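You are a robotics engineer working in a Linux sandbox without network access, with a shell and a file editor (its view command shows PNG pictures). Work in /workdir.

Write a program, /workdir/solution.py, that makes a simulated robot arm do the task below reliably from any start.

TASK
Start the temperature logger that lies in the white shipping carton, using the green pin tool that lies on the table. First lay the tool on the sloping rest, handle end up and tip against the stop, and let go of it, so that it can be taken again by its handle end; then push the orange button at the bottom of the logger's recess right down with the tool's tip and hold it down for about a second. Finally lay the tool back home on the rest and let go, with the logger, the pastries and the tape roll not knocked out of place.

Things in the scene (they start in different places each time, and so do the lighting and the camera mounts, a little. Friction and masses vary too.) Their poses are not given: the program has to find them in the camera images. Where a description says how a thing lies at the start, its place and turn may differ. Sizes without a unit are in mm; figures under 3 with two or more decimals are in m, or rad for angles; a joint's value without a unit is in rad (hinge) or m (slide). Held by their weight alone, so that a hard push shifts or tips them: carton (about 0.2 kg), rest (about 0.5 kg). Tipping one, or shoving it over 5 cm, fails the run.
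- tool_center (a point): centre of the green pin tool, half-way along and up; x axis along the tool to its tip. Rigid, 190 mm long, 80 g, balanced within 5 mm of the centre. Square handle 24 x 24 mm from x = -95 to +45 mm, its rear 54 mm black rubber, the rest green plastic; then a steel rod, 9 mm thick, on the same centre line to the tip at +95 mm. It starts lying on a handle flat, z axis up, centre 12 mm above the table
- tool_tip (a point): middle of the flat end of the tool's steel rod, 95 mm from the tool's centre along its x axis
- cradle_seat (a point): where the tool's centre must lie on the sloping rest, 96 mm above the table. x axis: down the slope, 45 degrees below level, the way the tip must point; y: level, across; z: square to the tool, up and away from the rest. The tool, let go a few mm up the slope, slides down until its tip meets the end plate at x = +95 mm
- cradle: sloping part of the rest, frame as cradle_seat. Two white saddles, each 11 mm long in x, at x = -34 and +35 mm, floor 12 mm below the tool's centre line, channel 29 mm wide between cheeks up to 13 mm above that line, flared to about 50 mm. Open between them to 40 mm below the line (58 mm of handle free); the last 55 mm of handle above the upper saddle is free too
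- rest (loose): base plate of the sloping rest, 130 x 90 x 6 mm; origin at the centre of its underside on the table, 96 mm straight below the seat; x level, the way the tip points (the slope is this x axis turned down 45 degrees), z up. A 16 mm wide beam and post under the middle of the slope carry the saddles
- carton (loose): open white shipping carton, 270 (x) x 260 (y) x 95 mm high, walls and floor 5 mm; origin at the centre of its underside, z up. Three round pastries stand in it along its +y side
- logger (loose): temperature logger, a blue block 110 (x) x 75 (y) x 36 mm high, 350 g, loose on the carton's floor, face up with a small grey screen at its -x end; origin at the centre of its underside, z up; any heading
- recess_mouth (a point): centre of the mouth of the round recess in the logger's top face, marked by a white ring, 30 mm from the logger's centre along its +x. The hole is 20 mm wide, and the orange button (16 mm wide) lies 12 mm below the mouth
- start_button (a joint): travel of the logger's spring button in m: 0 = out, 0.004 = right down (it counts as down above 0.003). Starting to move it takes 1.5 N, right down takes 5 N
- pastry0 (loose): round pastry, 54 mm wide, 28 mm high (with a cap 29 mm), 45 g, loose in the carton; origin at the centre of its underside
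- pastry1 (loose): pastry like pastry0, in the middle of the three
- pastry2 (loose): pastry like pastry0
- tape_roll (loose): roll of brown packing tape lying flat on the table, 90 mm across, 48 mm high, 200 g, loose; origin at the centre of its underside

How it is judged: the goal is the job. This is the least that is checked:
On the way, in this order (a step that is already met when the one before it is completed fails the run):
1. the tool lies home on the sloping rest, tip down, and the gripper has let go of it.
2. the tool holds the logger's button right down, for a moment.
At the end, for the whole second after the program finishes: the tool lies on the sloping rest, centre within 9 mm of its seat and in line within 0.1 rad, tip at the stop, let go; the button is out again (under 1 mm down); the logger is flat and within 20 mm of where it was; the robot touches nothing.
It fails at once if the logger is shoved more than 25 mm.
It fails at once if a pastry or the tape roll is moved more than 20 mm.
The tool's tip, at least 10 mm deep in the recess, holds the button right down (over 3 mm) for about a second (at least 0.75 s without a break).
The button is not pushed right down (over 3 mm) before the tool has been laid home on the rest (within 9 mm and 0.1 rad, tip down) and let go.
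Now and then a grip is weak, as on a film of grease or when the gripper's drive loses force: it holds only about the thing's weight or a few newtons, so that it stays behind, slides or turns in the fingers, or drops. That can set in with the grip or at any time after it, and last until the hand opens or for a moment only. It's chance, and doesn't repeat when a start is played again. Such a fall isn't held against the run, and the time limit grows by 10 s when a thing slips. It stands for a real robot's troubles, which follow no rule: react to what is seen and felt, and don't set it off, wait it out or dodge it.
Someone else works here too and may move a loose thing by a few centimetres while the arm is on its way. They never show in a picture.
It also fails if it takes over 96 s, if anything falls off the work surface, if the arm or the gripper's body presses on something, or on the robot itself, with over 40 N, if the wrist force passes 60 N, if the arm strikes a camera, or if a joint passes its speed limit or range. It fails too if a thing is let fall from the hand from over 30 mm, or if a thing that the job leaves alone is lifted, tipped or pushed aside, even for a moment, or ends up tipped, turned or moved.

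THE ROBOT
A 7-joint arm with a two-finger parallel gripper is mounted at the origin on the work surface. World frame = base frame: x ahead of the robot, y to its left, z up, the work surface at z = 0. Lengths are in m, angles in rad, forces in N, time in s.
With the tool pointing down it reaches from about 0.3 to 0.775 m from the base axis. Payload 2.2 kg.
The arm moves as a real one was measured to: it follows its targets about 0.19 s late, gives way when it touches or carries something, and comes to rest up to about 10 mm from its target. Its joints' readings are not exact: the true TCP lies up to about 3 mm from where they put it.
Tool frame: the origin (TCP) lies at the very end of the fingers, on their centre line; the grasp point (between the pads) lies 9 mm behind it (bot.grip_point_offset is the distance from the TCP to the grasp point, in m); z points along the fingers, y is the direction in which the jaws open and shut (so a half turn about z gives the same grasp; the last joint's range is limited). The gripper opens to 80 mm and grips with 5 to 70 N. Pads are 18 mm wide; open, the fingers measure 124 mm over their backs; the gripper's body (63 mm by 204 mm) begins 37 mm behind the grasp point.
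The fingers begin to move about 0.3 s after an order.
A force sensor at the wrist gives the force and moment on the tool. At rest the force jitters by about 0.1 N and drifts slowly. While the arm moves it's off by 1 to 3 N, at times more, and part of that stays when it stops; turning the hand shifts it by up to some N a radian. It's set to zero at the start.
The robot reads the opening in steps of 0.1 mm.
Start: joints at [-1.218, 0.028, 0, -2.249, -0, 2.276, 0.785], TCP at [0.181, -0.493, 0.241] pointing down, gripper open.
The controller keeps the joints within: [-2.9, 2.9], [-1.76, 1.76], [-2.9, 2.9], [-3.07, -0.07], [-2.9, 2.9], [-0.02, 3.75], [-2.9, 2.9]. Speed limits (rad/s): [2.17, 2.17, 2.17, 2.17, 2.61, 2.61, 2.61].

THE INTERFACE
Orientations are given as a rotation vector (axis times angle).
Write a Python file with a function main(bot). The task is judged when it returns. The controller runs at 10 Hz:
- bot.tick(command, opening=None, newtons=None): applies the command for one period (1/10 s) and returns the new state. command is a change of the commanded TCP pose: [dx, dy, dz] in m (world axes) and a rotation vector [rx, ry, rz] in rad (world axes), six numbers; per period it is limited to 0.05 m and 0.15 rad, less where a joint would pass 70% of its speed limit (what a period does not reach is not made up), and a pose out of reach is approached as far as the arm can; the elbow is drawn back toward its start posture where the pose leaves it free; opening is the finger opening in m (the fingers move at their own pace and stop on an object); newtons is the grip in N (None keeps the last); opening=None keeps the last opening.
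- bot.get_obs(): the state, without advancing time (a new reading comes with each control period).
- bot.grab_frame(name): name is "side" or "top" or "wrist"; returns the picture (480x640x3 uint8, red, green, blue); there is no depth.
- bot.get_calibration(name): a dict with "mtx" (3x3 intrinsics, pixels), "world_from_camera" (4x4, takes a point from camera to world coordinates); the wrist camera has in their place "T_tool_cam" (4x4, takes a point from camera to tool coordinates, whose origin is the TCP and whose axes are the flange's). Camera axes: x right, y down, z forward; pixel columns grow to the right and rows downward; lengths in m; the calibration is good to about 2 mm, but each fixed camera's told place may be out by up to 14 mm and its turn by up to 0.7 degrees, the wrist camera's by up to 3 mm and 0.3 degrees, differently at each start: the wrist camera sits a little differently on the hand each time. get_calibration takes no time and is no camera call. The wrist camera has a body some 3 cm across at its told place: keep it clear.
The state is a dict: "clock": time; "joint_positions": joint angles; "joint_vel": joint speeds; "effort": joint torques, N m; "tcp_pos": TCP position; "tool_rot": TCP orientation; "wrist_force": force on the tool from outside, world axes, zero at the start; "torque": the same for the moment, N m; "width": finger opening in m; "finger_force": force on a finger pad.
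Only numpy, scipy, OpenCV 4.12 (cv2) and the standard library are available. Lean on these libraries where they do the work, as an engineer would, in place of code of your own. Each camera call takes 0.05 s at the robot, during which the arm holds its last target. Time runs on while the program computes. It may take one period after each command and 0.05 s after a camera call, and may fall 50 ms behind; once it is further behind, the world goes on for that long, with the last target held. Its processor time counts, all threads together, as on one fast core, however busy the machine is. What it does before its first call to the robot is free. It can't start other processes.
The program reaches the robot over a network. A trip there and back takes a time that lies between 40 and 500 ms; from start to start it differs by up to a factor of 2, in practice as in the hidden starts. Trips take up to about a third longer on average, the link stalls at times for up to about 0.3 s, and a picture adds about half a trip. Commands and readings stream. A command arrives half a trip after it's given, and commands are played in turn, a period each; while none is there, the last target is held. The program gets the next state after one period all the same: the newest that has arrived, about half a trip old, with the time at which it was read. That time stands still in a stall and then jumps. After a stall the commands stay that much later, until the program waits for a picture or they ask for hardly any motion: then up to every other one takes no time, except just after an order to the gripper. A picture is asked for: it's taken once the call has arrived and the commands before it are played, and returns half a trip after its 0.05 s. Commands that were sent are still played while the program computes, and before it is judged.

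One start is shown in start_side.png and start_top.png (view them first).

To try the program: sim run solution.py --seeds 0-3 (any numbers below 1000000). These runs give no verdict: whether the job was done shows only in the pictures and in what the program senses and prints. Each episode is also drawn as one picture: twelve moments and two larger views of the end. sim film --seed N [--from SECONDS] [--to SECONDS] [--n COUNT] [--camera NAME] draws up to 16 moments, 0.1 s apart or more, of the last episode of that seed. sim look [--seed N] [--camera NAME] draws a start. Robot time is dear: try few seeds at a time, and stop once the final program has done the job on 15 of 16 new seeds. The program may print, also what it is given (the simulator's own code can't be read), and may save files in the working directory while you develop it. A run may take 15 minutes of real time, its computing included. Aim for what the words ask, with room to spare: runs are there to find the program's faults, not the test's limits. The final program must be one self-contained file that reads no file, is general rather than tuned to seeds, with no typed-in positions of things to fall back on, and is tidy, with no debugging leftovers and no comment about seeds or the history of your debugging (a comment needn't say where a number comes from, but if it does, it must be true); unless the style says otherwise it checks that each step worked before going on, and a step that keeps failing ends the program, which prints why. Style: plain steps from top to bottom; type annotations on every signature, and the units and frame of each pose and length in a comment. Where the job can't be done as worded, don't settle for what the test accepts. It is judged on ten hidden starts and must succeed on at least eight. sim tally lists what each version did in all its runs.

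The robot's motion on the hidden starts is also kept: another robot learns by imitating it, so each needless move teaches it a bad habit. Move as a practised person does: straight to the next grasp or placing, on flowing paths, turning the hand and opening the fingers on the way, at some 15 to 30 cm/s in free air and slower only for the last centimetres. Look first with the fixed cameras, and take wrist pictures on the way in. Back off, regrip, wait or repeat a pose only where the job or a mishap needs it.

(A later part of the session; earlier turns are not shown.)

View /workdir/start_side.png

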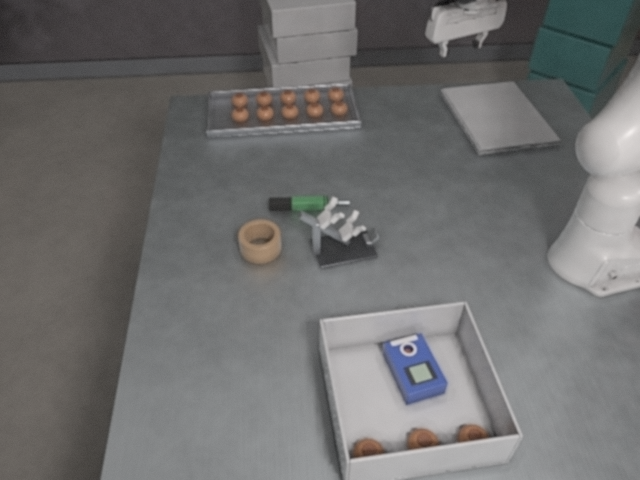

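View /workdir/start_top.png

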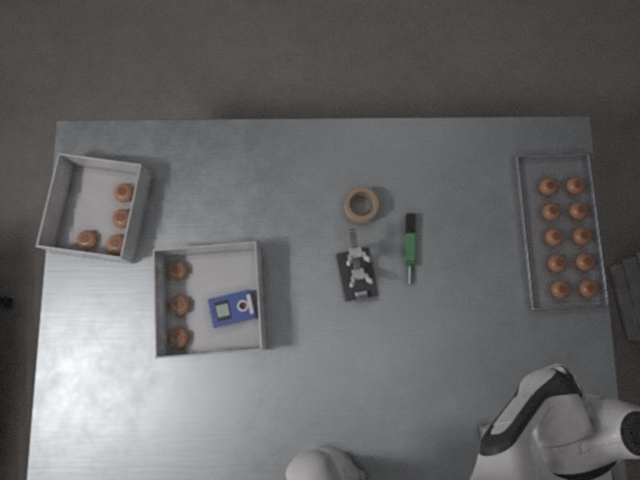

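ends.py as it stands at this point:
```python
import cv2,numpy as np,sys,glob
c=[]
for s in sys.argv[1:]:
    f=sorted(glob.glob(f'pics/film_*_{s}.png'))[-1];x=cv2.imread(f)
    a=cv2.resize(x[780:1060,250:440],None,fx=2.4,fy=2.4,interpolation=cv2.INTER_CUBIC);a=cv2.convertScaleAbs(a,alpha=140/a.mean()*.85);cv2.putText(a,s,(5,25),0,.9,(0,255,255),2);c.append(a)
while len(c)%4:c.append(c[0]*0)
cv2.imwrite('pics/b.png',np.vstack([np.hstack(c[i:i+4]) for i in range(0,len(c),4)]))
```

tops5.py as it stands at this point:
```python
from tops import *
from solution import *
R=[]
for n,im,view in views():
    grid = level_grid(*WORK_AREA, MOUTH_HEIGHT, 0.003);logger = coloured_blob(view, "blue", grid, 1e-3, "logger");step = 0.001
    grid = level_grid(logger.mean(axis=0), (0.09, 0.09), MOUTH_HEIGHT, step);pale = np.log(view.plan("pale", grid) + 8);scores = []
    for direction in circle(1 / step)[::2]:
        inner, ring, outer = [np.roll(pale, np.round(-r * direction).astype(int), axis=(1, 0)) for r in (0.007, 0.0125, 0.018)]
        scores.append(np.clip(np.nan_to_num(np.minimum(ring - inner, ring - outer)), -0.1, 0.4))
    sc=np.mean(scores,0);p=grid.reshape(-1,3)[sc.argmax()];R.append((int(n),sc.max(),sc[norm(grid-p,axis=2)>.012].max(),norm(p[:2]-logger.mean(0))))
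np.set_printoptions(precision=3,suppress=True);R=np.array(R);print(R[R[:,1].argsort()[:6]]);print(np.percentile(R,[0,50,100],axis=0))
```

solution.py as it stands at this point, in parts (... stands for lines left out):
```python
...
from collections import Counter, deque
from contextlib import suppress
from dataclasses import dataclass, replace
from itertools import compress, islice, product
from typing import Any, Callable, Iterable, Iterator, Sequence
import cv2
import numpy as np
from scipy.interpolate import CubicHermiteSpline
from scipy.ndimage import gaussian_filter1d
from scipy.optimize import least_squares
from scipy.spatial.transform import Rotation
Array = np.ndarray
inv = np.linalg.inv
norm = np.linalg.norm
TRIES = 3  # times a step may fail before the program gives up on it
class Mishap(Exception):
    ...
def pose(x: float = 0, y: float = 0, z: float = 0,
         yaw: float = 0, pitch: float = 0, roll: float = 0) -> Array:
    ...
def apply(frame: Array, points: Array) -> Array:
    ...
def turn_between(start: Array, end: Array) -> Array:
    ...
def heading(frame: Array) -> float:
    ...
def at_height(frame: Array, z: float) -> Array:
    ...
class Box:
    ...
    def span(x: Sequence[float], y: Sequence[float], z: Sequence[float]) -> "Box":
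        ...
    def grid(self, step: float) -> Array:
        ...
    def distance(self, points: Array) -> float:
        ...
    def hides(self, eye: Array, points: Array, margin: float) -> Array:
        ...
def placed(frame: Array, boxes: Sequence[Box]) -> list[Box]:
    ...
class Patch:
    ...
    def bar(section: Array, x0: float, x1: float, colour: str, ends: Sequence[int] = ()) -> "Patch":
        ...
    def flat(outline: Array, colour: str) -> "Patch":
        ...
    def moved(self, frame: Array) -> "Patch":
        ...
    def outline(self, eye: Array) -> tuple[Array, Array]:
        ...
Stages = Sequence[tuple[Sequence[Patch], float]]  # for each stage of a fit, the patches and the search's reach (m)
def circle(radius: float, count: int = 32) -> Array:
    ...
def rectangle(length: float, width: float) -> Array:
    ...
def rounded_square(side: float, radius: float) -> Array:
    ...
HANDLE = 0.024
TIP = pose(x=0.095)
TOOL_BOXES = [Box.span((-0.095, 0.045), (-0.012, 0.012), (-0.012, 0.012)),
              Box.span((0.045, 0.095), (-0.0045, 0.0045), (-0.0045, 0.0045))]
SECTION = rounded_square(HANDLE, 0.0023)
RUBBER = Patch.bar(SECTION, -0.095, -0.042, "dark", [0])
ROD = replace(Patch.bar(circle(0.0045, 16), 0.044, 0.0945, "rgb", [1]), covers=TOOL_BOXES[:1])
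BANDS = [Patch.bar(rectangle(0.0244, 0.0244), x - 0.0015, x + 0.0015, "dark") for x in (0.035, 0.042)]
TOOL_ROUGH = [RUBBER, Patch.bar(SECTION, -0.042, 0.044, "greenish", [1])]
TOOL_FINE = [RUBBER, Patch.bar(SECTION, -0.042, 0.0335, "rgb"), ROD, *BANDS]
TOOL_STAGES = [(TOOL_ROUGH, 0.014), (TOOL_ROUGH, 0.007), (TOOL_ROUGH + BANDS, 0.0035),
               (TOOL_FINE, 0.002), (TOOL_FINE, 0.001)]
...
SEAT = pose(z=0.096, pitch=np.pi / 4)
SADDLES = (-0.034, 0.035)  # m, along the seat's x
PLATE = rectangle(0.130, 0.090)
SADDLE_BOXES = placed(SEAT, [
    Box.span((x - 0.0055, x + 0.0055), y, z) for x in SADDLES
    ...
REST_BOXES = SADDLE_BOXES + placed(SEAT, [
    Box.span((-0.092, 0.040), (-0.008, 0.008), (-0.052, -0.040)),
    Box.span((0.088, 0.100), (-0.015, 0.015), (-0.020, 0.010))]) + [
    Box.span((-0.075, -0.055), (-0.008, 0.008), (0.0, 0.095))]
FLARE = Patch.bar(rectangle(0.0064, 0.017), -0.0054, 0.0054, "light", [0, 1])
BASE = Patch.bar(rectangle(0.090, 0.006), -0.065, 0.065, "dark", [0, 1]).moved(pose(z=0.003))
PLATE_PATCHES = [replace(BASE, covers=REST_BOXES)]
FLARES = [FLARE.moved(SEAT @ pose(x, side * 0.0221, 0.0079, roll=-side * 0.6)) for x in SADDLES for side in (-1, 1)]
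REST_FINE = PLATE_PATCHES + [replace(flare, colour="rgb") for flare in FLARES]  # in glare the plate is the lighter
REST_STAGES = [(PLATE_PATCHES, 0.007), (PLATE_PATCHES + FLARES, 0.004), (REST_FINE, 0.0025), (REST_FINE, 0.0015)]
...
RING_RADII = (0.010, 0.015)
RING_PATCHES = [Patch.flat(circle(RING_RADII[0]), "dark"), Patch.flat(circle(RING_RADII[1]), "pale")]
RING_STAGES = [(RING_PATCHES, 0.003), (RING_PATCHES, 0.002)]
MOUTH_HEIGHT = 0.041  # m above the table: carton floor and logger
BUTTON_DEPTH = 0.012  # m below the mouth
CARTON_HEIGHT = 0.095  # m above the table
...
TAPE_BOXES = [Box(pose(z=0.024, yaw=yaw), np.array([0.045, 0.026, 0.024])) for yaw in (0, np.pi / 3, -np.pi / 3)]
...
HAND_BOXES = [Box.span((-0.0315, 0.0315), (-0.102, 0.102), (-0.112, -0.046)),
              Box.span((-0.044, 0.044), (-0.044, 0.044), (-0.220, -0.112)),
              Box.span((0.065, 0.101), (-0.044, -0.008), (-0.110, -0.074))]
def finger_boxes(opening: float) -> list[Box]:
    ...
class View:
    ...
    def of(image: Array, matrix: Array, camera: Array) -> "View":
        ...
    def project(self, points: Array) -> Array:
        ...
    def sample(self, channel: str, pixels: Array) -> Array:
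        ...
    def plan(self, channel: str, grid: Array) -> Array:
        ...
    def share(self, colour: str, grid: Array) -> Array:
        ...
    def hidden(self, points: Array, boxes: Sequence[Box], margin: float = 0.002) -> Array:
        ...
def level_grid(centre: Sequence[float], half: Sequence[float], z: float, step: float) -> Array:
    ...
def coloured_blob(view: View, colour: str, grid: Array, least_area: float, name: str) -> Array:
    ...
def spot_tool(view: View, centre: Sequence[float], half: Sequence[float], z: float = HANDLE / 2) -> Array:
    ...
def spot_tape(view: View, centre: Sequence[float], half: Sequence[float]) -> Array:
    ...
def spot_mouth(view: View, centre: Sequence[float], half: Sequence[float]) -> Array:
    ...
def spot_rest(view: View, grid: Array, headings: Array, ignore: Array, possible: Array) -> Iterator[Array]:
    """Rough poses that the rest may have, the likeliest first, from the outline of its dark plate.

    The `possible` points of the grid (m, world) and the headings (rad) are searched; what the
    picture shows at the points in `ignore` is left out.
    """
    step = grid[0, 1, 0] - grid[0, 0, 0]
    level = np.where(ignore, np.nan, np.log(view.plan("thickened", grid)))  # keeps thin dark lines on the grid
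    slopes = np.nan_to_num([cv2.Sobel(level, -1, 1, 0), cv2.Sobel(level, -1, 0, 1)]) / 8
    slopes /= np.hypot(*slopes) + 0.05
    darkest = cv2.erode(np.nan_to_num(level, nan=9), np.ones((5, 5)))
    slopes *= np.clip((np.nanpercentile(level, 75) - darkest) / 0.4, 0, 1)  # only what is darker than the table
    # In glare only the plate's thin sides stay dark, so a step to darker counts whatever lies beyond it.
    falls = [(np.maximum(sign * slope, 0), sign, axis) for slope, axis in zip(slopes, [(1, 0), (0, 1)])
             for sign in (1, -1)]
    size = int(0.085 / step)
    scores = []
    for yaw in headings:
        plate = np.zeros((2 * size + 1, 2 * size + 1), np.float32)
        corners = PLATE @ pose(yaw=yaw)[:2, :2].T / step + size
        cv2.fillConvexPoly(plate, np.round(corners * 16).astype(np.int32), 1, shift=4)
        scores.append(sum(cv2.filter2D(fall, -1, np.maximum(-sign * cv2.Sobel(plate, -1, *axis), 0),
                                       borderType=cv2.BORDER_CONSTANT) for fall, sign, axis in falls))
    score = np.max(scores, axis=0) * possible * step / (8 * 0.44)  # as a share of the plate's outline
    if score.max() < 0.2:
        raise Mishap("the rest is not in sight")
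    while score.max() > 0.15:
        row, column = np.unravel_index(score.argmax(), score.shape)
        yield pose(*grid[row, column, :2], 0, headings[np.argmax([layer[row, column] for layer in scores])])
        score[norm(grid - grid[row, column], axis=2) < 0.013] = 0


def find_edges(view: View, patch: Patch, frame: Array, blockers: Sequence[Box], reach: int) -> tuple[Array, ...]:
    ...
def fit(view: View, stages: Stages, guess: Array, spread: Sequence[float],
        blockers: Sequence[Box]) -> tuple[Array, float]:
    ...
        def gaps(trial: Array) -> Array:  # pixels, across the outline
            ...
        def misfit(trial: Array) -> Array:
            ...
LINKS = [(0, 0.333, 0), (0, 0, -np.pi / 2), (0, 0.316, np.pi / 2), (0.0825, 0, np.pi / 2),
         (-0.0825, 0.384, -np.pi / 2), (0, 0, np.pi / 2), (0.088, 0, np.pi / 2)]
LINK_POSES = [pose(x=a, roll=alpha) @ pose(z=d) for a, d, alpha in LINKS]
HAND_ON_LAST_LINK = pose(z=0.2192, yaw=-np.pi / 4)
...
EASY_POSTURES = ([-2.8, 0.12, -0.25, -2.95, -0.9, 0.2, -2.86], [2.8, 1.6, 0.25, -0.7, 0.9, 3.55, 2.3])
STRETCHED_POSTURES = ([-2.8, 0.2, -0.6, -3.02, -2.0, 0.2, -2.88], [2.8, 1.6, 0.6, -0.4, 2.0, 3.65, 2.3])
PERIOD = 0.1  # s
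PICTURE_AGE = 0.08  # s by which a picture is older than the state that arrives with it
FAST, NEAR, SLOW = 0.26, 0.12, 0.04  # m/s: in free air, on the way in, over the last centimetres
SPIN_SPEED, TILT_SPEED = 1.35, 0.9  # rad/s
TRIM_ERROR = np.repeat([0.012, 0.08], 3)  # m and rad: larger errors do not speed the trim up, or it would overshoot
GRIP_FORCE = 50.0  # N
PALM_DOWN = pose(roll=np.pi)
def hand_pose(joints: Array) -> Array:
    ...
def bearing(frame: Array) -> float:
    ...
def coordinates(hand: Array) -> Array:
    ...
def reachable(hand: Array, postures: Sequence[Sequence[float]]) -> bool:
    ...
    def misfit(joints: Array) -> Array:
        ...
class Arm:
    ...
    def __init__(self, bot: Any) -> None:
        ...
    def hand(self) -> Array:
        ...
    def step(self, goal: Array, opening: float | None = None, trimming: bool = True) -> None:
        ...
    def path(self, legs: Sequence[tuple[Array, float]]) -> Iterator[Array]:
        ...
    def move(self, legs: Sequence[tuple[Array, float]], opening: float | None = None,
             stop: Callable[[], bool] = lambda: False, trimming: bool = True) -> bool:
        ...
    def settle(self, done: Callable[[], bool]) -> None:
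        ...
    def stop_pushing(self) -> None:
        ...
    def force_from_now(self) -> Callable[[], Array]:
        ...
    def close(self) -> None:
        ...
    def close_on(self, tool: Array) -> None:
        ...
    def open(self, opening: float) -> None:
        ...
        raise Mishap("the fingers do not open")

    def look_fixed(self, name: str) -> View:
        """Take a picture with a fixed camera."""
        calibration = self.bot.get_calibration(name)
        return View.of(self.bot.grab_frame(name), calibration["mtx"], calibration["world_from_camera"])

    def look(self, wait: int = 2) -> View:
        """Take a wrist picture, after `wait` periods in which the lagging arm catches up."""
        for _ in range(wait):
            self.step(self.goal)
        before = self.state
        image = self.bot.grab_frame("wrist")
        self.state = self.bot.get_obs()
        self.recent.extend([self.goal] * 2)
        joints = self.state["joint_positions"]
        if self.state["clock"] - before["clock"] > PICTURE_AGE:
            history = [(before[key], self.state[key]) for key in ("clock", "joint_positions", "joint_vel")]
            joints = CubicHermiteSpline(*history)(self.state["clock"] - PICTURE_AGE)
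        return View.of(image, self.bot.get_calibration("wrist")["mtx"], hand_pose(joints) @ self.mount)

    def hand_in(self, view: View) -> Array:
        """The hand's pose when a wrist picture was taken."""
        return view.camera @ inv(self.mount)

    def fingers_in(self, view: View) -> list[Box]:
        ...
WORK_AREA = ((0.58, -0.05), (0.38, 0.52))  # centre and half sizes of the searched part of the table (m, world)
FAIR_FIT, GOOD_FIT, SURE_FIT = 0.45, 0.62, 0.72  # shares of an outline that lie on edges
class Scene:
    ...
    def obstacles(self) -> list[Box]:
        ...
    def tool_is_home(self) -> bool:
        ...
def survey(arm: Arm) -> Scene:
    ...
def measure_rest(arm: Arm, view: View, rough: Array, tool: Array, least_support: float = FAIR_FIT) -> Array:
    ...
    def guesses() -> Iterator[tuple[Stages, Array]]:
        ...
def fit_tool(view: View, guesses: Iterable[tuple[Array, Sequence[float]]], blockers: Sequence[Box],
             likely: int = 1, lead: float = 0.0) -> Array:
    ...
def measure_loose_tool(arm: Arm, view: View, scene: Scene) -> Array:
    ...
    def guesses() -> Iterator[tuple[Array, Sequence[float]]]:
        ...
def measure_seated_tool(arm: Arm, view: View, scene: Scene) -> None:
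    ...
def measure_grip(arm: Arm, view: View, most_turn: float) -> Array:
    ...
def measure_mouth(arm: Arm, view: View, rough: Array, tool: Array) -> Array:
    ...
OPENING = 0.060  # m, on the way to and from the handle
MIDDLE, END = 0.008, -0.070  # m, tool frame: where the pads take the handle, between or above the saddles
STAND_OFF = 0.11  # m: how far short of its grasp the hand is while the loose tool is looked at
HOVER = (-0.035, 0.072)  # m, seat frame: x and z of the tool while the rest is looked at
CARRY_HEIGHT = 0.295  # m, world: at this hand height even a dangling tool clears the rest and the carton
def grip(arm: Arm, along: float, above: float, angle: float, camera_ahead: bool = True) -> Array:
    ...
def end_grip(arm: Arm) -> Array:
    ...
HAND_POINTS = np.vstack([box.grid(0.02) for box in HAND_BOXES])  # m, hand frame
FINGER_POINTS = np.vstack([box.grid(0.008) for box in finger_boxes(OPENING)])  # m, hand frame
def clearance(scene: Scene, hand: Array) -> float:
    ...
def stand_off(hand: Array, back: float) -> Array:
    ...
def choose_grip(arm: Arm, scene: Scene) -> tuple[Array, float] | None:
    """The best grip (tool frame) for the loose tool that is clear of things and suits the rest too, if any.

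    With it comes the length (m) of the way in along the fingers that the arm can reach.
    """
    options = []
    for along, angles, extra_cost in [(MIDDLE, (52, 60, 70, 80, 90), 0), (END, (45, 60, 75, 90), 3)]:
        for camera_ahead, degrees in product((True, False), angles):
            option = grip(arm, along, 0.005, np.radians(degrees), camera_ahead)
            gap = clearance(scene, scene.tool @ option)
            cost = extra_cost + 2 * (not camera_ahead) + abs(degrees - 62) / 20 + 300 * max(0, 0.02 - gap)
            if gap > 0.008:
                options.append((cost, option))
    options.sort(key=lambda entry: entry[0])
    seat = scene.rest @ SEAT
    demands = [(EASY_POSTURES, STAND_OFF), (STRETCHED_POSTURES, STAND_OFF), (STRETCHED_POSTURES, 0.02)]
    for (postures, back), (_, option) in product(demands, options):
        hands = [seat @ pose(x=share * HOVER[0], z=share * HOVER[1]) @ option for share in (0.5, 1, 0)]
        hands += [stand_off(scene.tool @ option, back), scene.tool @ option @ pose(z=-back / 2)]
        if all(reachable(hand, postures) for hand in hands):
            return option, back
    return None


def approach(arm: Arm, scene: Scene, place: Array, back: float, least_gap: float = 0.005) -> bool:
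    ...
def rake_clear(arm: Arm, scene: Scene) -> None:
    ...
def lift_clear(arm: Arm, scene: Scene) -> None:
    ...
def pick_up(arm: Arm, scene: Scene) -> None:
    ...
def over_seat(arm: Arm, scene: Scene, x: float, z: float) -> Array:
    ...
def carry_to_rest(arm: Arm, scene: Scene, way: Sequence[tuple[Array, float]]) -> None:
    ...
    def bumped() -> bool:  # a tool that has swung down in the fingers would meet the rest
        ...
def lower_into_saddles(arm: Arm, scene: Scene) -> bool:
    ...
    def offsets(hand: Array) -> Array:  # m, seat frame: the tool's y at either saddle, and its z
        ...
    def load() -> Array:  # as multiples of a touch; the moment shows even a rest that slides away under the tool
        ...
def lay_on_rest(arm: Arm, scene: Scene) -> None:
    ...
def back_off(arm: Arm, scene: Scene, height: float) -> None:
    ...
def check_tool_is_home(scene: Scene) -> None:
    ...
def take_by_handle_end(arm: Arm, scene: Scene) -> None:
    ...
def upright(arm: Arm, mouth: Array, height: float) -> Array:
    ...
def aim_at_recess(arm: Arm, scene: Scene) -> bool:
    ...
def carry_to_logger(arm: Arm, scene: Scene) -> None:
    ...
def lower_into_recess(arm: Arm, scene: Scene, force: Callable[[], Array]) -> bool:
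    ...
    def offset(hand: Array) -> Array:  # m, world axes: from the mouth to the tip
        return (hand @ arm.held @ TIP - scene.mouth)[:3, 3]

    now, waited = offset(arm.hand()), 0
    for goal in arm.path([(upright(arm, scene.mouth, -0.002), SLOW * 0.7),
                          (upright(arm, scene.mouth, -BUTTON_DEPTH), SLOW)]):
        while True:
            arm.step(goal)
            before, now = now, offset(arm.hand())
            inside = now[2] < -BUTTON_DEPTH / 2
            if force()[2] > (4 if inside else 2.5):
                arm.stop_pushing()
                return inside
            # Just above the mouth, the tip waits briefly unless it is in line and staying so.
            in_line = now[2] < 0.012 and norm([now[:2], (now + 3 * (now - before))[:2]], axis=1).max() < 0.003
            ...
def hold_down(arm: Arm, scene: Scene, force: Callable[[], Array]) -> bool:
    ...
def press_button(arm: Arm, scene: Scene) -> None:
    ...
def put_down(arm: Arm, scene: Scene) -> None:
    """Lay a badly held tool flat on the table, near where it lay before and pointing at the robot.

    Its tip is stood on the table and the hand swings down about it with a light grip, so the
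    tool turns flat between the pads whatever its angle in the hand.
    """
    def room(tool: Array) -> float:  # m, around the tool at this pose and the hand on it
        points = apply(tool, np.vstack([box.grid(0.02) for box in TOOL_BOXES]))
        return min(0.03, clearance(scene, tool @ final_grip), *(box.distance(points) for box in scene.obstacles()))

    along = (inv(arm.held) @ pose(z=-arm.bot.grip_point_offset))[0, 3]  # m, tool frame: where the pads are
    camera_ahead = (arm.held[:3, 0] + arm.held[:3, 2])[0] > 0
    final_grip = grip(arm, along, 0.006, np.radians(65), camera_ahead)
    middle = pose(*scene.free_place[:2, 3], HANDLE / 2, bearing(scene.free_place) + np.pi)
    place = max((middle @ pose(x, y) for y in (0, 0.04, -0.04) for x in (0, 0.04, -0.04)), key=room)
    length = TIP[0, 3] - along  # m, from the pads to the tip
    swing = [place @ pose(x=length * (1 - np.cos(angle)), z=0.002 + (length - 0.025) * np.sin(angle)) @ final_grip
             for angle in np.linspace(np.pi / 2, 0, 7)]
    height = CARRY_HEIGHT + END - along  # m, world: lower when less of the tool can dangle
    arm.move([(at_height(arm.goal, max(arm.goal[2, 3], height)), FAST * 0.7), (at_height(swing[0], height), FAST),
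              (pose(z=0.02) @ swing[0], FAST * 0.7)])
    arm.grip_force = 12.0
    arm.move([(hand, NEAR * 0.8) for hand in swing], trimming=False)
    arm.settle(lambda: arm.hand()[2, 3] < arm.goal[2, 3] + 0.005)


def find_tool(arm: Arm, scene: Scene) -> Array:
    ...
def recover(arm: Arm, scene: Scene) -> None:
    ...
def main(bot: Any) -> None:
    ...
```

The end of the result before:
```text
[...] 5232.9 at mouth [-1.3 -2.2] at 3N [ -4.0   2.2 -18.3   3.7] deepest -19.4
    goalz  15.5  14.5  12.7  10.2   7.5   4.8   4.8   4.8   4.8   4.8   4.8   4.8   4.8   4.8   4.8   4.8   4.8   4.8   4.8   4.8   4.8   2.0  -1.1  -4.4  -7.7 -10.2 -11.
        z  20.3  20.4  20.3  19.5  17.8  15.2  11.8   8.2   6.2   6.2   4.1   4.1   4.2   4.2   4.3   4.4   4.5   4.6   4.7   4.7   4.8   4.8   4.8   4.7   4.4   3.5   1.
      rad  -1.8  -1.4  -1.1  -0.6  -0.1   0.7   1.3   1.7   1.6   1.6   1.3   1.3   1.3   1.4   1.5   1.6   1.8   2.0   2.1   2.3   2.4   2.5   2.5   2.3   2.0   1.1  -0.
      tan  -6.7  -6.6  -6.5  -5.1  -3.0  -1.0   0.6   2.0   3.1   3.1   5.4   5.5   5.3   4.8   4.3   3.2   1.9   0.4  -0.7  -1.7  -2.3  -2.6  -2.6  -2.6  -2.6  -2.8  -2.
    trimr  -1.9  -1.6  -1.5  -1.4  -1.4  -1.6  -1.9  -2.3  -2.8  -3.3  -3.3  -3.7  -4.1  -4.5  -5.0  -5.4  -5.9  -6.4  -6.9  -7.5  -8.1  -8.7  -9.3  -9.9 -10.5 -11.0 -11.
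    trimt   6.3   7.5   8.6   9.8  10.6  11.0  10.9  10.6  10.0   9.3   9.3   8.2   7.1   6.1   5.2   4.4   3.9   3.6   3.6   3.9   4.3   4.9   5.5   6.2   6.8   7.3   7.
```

```bash
cd /workdir && sed -i 's/axis=1).max() < 0.003$/axis=1).max() < 0.0035/' solution.py && grep -n '0.0035$' solution.py && awk 'length>120' solution.py; sim run solution.py --seeds 452-455 | grep -v drawn; sim tally | tail -1
```

```text
1079:            in_line = now[2] < 0.012 and norm([now[:2], (now + 3 * (now - before))[:2]], axis=1).max() < 0.0035
seed 452: ran (35.18 s, 0.86 s of it while the program computed)
  peaks (forces smoothed over 0.04 s; joint_speed as a share of its limit): {'wrist_N': 8.77, 'joint_speed': 0.55}
  printed:
    done at 33.7 s: the logger is started and the tool lies home on the rest
seed 453: ran (35.63 s, 0.97 s of it while the program computed)
  peaks (forces smoothed over 0.04 s; joint_speed as a share of its limit): {'wrist_N': 8.23, 'joint_speed': 0.59}; upsets: ['pin_tool was moved 28 mm at 2.5 s']
  printed:
    done at 34.0 s: the logger is started and the tool lies home on the rest
seed 454: ran (34.58 s, 0.89 s of it while the program computed)
  peaks (forces smoothed over 0.04 s; joint_speed as a share of its limit): {'wrist_N': 8.77, 'joint_speed': 0.57}; upsets: ['pin_tool was moved 30 mm at 2.5 s']
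  printed:
    done at 33.1 s: the logger is started and the tool lies home on the rest
seed 455: ran (34.96 s, 1.41 s of it while the program computed)
  peaks (forces smoothed over 0.04 s; joint_speed as a share of its limit): {'wrist_N': 8.79, 'joint_speed': 0.52}
  printed:
    done at 33.3 s: the logger is started and the tool lies home on the rest
4 run
version 31, solution.py as it stands: 4 runs, on seeds 452-455; peak wrist force 9 N, highest fall 4 mm, largest shift of a thing to be left alone 1 mm
```

```bash
cd /workdir && sim run solution.py --seeds 456-459 | grep -v drawn; sim tally | tail -1; python ends.py 452 453 454 455 456 457 458 459
```

View /workdir/pics/b.png

```text
seed 456: ran (35.72 s, 0.83 s of it while the program computed)
  peaks (forces smoothed over 0.04 s; joint_speed as a share of its limit): {'wrist_N': 8.95, 'joint_speed': 0.54}
  printed:
    done at 34.3 s: the logger is started and the tool lies home on the rest
seed 457: stopped at 32.01 s: the program stopped with an error, or used up its computing time (32.01 s, 1.23 s of it while the program computed)
  peaks (forces smoothed over 0.04 s; joint_speed as a share of its limit): {'wrist_N': 5.23, 'joint_speed': 0.54}
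  printed:
    numpy/lib/_nanfunctions_impl.py:1406: RuntimeWarning: All-NaN slice encountered
      return _nanquantile_unchecked(
    Traceback (most recent call last):
      File "/workdir/solution.py", line 1192, in main
        lay_on_rest(arm, scene)
        ~~~~~~~~~~~^^^^^^^^^^^^
      File "/workdir/solution.py", line 978, in lay_on_rest
        scene.rest = measure_rest(arm, view, scene.rest, tool, FAIR_FIT if attempt else GOOD_FIT)
                     ~~~~~~~~~~~~^^^^^^^^^^^^^^^^^^^^^^^^^^^^^^^^^^^^^^^^^^^^^^^^^^^^^^^^^^^^^^^^
      File "/workdir/solution.py", line 696, in measure_rest
        for stages, guess in guesses():
                             ~~~~~~~^^
      File "/workdir/solution.py", line 686, in guesses
        best = max(fits, key=lambda entry: entry[0])[2]
               ~~~^^^^^^^^^^^^^^^^^^^^^^^^^^^^^^^^^^
    ValueError: max() iterable argument is empty
    seen from close by, the tool needs another approach
    the rest is not in sight: looking past the handle
    the rest is not in sight: looking past the handle
    the rest is not in sight: looking past the handle
    mishap at 15.2 s: the tool does not go into the rest
seed 458: ran (34.16 s, 0.82 s of it while the program computed)
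  peaks (forces smoothed over 0.04 s; joint_speed as a share of its limit): {'wrist_N': 8.64, 'joint_speed': 0.54}; upsets: ['pin_tool was moved 18 mm at 1.9 s']
  printed:
    done at 32.7 s: the logger is started and the tool lies home on the rest
seed 459: ran (37.33 s, 1.3 s of it while the program computed)
  peaks (forces smoothed over 0.04 s; joint_speed as a share of its limit): {'wrist_N': 8.41, 'joint_speed': 0.62}; upsets: ['pin_tool was moved 28 mm at 2.4 s']
  printed:
    done at 35.9 s: the logger is started and the tool lies home on the rest
4 run
version 31, solution.py as it stands: 8 runs, on seeds 452-459; peak wrist force 9 N, highest fall 17 mm, largest shift of a thing to be left alone 1 mm
```

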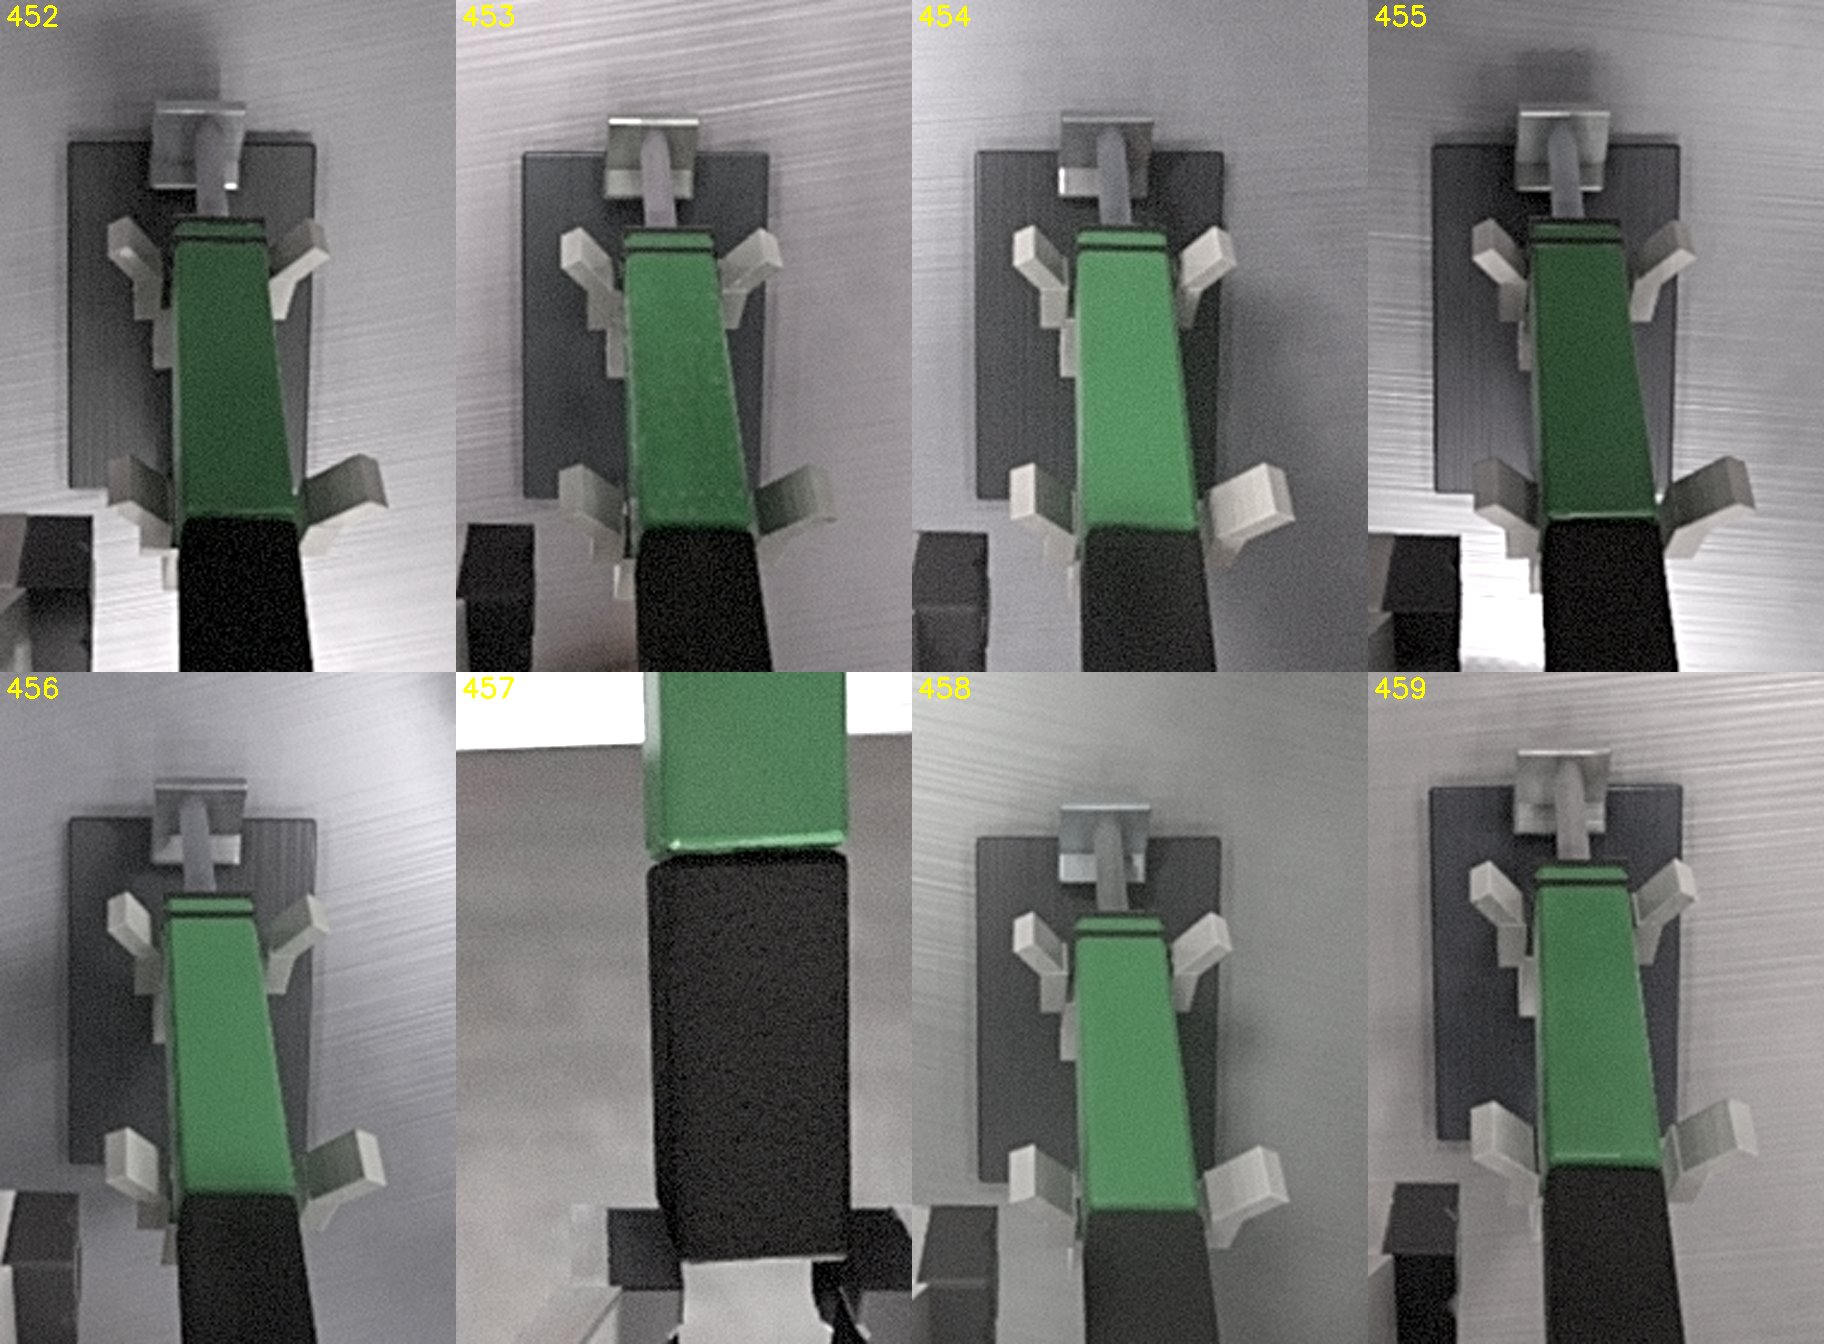

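```bash
cd /workdir && cp pics/film_*_457.png pics/a.png; cat > tops5.py <<'E'
import pickle,numpy as np,solution as S,glob
class A:
    class bot:grip_point_offset=.0088
d=pickle.load(open(sorted(glob.glob('data/r*.pkl'))[-1],'rb'));M=np.array(d['cal']['wrist']['T_tool_cam']);K=d['cal']['wrist']['mtx']
for al,angs in((S.MIDDLE,(52,60,70,80,90)),(S.END,(45,60,75,90))):
  for c in(True,False):
    for g in angs:
        H=S.SEAT@S.pose(S.HOVER[0],0,S.HOVER[1])@S.grip(A,al,.005,np.radians(g),c);v=S.View({},K,H@M)
        P=np.vstack([np.c_[S.PLATE[[0,1]]*[1,0],[0,0]],S.apply(S.SEAT,np.outer(S.SADDLES[::-1],[1,0,0]))]);print(al,c,g,'rows: plate front/back, lower/upper saddle',v.project(P)[:,1].round())
for n,t in pickle.load(open('scenes.pkl','rb')):
    sc=S.Scene(*t);ch=S.choose_grip(A,sc)
    if ch is not None:
        g=ch[0];deg=round(np.degrees(np.arccos(g[0,2])))
        if g[0,3]<-.03 or deg>75:print(n,'end' if g[0,3]<-.03 else 'mid',deg,g[1,1]<0,ch[1])
E
python tops5.py
```

View /workdir/pics/a.png

```text
0.008 True 52 rows: plate front/back, lower/upper saddle [154. 303. 257. 387.]
0.008 True 60 rows: plate front/back, lower/upper saddle [120. 271. 235. 365.]
0.008 True 70 rows: plate front/back, lower/upper saddle [ 74. 232. 208. 338.]
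0.008 True 80 rows: plate front/back, lower/upper saddle [ 21. 193. 181. 313.]
0.008 True 90 rows: plate front/back, lower/upper saddle [-45. 151. 153. 289.]
0.008 False 52 rows: plate front/back, lower/upper saddle [282. 109. 261. 183.]
0.008 False 60 rows: plate front/back, lower/upper saddle [312. 146. 284. 199.]
0.008 False 70 rows: plate front/back, lower/upper saddle [351. 188. 312. 220.]
0.008 False 80 rows: plate front/back, lower/upper saddle [392. 227. 341. 242.]
0.008 False 90 rows: plate front/back, lower/upper saddle [437. 266. 372. 264.]
-0.07 True 45 rows: plate front/back, lower/upper saddle [101. 248. 165. 262.]
-0.07 True 60 rows: plate front/back, lower/upper saddle [ 13. 185. 103. 219.]
-0.07 True 75 rows: plate front/back, lower/upper saddle [-111.  116.   31.  176.]
-0.07 True 90 rows: plate front/back, lower/upper saddle [-328.   34.  -65.  132.]
-0.07 False 45 rows: plate front/back, lower/upper saddle [284. 150. 283. 248.]
-0.07 False 60 rows: plate front/back, lower/upper saddle [349. 215. 338. 291.]
-0.07 False 75 rows: plate front/back, lower/upper saddle [421. 277. 397. 336.]
-0.07 False 90 rows: plate front/back, lower/upper saddle [507. 340. 465. 384.]
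205 mid 80 True 0.11
206 mid 80 True 0.11
219 mid 80 True 0.11
226 mid 80 True 0.11
229 mid 90 True 0.11
237 mid 80 True 0.11
250 end 90 True 0.11
254 end 60 True 0.11
258 end 60 False 0.11
260 end 90 True 0.11
262 end 60 True 0.11
273 end 60 False 0.11
277 mid 80 True 0.11
287 end 60 True 0.11
288 mid 80 True 0.11
292 end 75 True 0.02
304 mid 80 True 0.11
308 end 90 False 0.11
318 mid 80 True 0.11
320 mid 80 True 0.11
328 mid 90 True 0.11
331 end 90 True 0.11
333 mid 80 True 0.11
334 end 60 False 0.11
```

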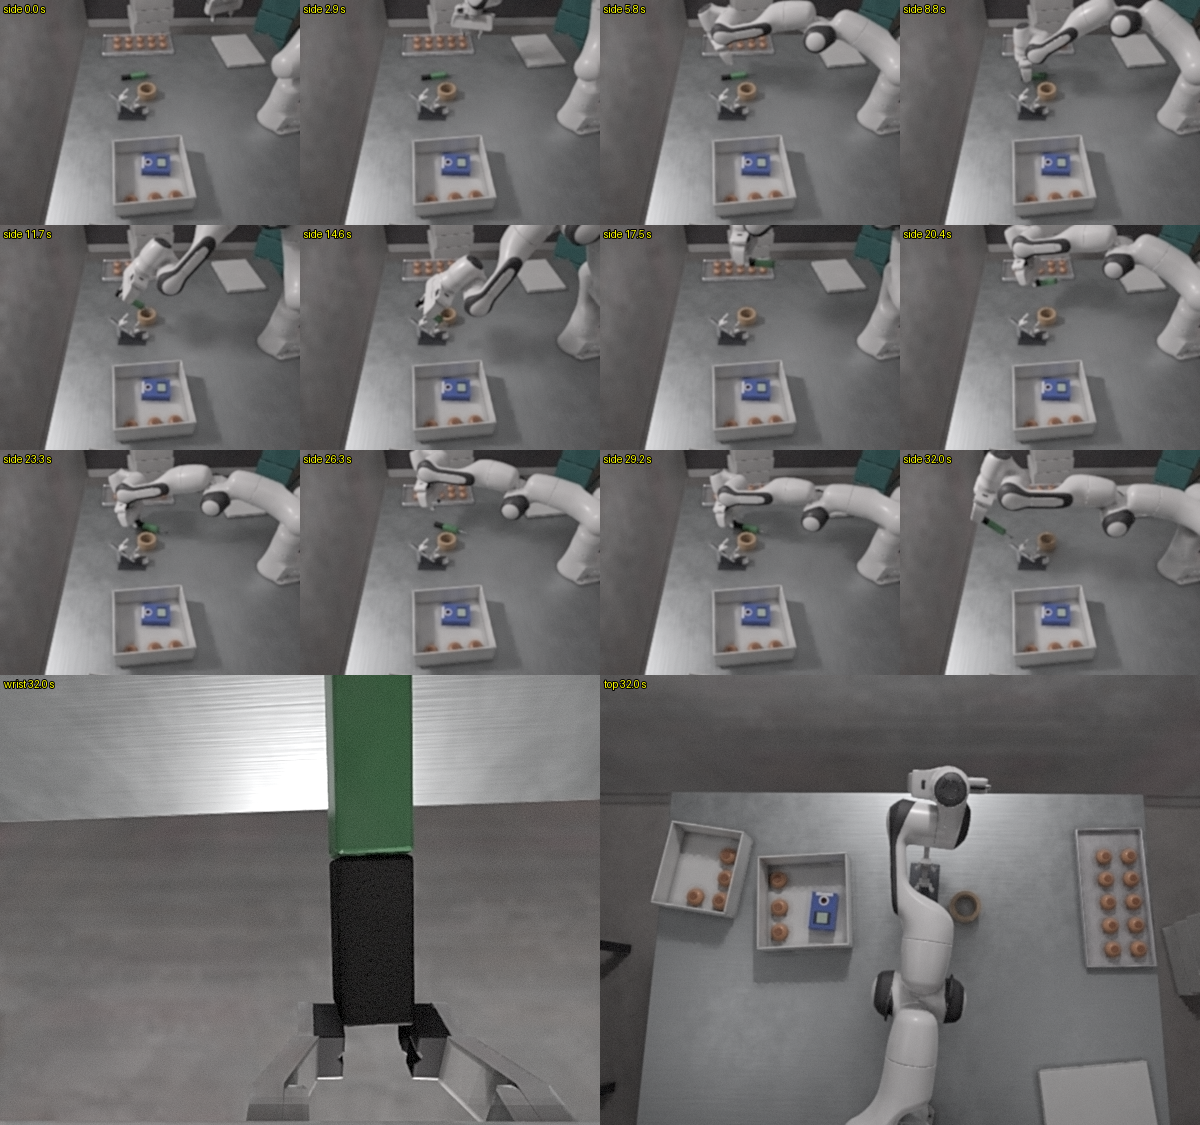

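```bash
cd /workdir && cp solution.py v10.py && python - <<'E'
s=open('solution.py').read()
def rep(a,b):
    global s
    assert a in s,a
    s=s.replace(a,b)
rep('''    slopes = np.nan_to_num([cv2.Sobel(level''','''    if np.isnan(level).all():
        raise Mishap("the rest is not in sight")
    slopes = np.nan_to_num([cv2.Sobel(level''')
rep('''    for along, angles, extra_cost in [(MIDDLE, (52, 60, 70, 80, 90), 0), (END, (45, 60, 75, 90), 3)]:
''','''    # Any steeper at the handle's end, the camera would not see the rest.
    for along, angles, extra_cost in [(MIDDLE, (52, 60, 70, 80, 90), 0), (END, (45, 60), 3)]:
''')
rep('''    def look(self, wait: int = 2) -> View:
        """Take a wrist picture, after `wait` periods in which the lagging arm catches up."""
''','''    def look(self, wait: int = 2) -> View:
        """Take a wrist picture from the goal pose, after `wait` periods in which the lagging arm catches up."""
        view, goal = self.wrist_picture(wait), self.goal
        if norm((goal - self.hand())[:3, 3]) > 0.03:  # the controller drops what it cannot reach in time
            self.commanded = self.goal = self.hand()
            self.recent.extend([self.goal] * 6)
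            self.trim[:] = 0
            self.move([(goal, NEAR * 1.4)])
            view = self.wrist_picture(wait)
        return view

    def wrist_picture(self, wait: int) -> View:
        """Take a wrist picture after `wait` periods."""
''')
rep('''    middle = pose(*scene.free_place[:2, 3], HANDLE / 2, bearing(scene.free_place) + np.pi)
    place = max((middle @ pose(x, y) for y in (0, 0.04, -0.04) for x in (0, 0.04, -0.04)), key=room)
''','''    radius = min(norm(scene.free_place[:2, 3]), 0.6)  # m from the base axis: within easy reach
    middle = pose(yaw=bearing(scene.free_place)) @ pose(radius, 0, HANDLE / 2, np.pi)
    place = max((middle @ pose(x, y) for y in (0, 0.04, -0.04, 0.08, -0.08) for x in (0, 0.04, -0.04)), key=room)
''')
open('solution.py','w').write(s)
E
awk 'length>120' solution.py; cat tops.py | head -20; sed -n 12,40p tops3.py; sim look --seed 457 --camera top
python - <<'E'
import pickle,glob,numpy as np,sys
sys.path.insert(0,'/workdir');import solution as S
R=[]
for f in sorted(glob.glob('/workdir/data/r*.pkl'))[12:]:
    d=pickle.load(open(f,'rb'));G=d['extra'][1]
    for p in d['pics']:
        if p[0]=='wrist' and p[4]>0:R.append((round(np.linalg.norm(G[p[4]-1][0][:3,3]-p[3]['tcp_pos'])*1e3),f[-10:-4],round(p[3]['clock'])))
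print(np.percentile([r[0] for r in R],[50,90,97]),sorted(R)[-14:])
E
```

```text
import pickle,glob,numpy as np,solution as S,cv2,sys
cs=[pickle.load(open(f,'rb'))['top_cal'] for f in sorted(glob.glob('data/s*.pkl'))]
M=np.mean([c['mtx'] for c in cs],0);W=np.mean([c['world_from_camera'] for c in cs],0);W[:3,:3]=S.Rotation.from_matrix(W[:3,:3]).as_matrix()
def views():
    for f in sorted(glob.glob('tops/*.png')):
        im=cv2.imread(f);yield f[5:-4],im,S.View.of(im[...,::-1],M,W)
if __name__=='__main__':
  print(np.std([c['world_from_camera'] for c in cs],0).round(3),np.std([c['mtx'][0,0] for c in cs]));ims=[]
  for n,im,v in views():
    class A:look_fixed=staticmethod(lambda n:v)
    try:
        sc=S.survey(A)
        def poly(T,p,c):cv2.polylines(im,[np.round(v.project(S.apply(T,np.c_[p,np.zeros(len(p))]))).astype(np.int32)],True,c,1)
        poly(sc.rest,S.PLATE,(0,0,255));poly(sc.tool,np.array([[-.095,-.02],[-.095,.02],[.095,0]]),(0,255,255));poly(sc.mouth,S.circle(.022),(0,255,0))
        if sc.tape is not None:poly(sc.tape@S.pose(z=.04),S.circle(.055),(255,255,0))
    except S.Mishap as e:print(n,e)
    im=im[130:380,190:510].copy();cv2.putText(im,n,(2,14),0,.5,(0,255,255));ims.append(im)
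  while len(ims)%25:ims.append(ims[0]*0)
  for k in range(0,len(ims),25):cv2.imwrite(f'pics/t{k//25}.png',np.vstack([np.hstack(ims[i:i+5]) for i in range(k,k+25,5)]))
        if ch is None:
            def ap(arm,scene,rake,back):print('rake',*info,'clear %.0f'%(1e3*S.clearance(scene,scene.tool@rake)),rake[:3,3].round(3),rake[2,0].round(2));return False
            S.approach=ap;S.rake_clear(A,sc);C['rake']+=1
        else:C[('mid' if ch[0][0,3]>-.03 else 'end',bool(ch[0][0,0]>0),ch[1])]+=1
    except S.Mishap as e:print(e,*info)
print(C)
picture: /workdir/pics/look_152.png
[ 7. 14. 22.] [(22, '0038.2', 19), (22, '2854.6', 36), (22, '3339.2', 18), (25, '8959.9', 26), (27, '9547.3', 4), (28, '3731.2', 58), (28, '9662.9', 4), (38, '2479.5', 22), (42, '3691.4', 10), (47, '1040.6', 8), (52, '1040.6', 5), (60, '3731.2', 54), (117, '1040.6', 10), (194, '1040.6', 12)]
```

```bash
cd /workdir && python - <<'E'
import cv2
a=cv2.imread('pics/look_152.png');b=cv2.imread('tops/200.png');print(a.shape,b.shape);cv2.imwrite('tops/457.png',a)
E
cat > tops6.py <<'E'
from tops import *
import collections
class A:
    class bot:grip_point_offset=.0088
    move=staticmethod(lambda *a,**k:True)
C=collections.Counter();S.approach=lambda *a,**k:True
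for n,im,v in views():
    A.look_fixed=staticmethod(lambda n:v);sc=S.survey(A);seq=[];t=sc.tool
    for k in range(4):
        ch=S.choose_grip(A,sc)
        if ch is not None:seq.append(('mid' if ch[0][0,3]>-.03 else 'end')+str(round(np.degrees(np.arccos(ch[0][0,2])))));break
        try:S.rake_clear(A,sc);seq.append('rake')
        except S.Mishap as e:seq.append('STUCK');break
    C[len(seq),seq[-1][:3]]+=1
    if len(seq)>1 or seq[0]=='STUCK':print(n,seq,t[:2,3].round(2),round(np.degrees(S.heading(t))%360),'->',sc.tool[:2,3].round(2),'rest',sc.rest[:2,3].round(2),'tape',sc.tape[:2,3].round(2))
print(C)
E
python tops6.py | grep -v ' fit '
```

```text
(480, 640, 3) (480, 640, 3)
250 ['rake', 'mid80'] [ 0.69 -0.22] 159 -> [ 0.66 -0.3 ] rest [ 0.49 -0.15] tape [ 0.74 -0.09]
253 ['rake', 'mid60'] [ 0.57 -0.27] 199 -> [ 0.59 -0.34] rest [ 0.58 -0.13] tape [ 0.74 -0.1 ]
263 ['rake', 'mid70'] [ 0.61 -0.27] 210 -> [ 0.65 -0.34] rest [ 0.6  -0.13] tape [ 0.77 -0.11]
264 ['rake', 'mid70'] [ 0.61 -0.25] 150 -> [ 0.57 -0.32] rest [ 0.61 -0.12] tape [ 0.74 -0.19]
286 ['rake', 'mid70'] [ 0.61 -0.28] 165 -> [ 0.59 -0.36] rest [ 0.45 -0.1 ] tape [ 0.7  -0.18]
292 ['rake', 'mid60'] [ 0.63 -0.23] 138 -> [ 0.57 -0.29] rest [ 0.58 -0.08] tape [ 0.74 -0.14]
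303 ['rake', 'mid52'] [ 0.52 -0.22] 178 -> [ 0.51 -0.3 ] rest [ 0.5  -0.13] tape [ 0.77 -0.09]
308 ['rake', 'mid90'] [ 0.6  -0.33] 181 -> [ 0.61 -0.41] rest [ 0.49 -0.23] tape [ 0.71 -0.13]
315 ['rake', 'mid80'] [ 0.65 -0.28] 216 -> [ 0.7  -0.35] rest [ 0.57 -0.15] tape [ 0.72 -0.13]
327 ['rake', 'mid60'] [ 0.44 -0.22] 112 -> [ 0.37 -0.25] rest [ 0.59 -0.23] tape [ 0.76 -0.08]
346 ['rake', 'mid60'] [ 0.55 -0.23] 193 -> [ 0.56 -0.31] rest [ 0.5  -0.09] tape [ 0.78 -0.09]
347 ['rake', 'mid70'] [ 0.59 -0.31] 188 -> [ 0.6  -0.39] rest [ 0.61 -0.2 ] tape [ 0.77 -0.13]
Counter({(1, 'mid'): 132, (2, 'mid'): 12, (1, 'end'): 6})
```

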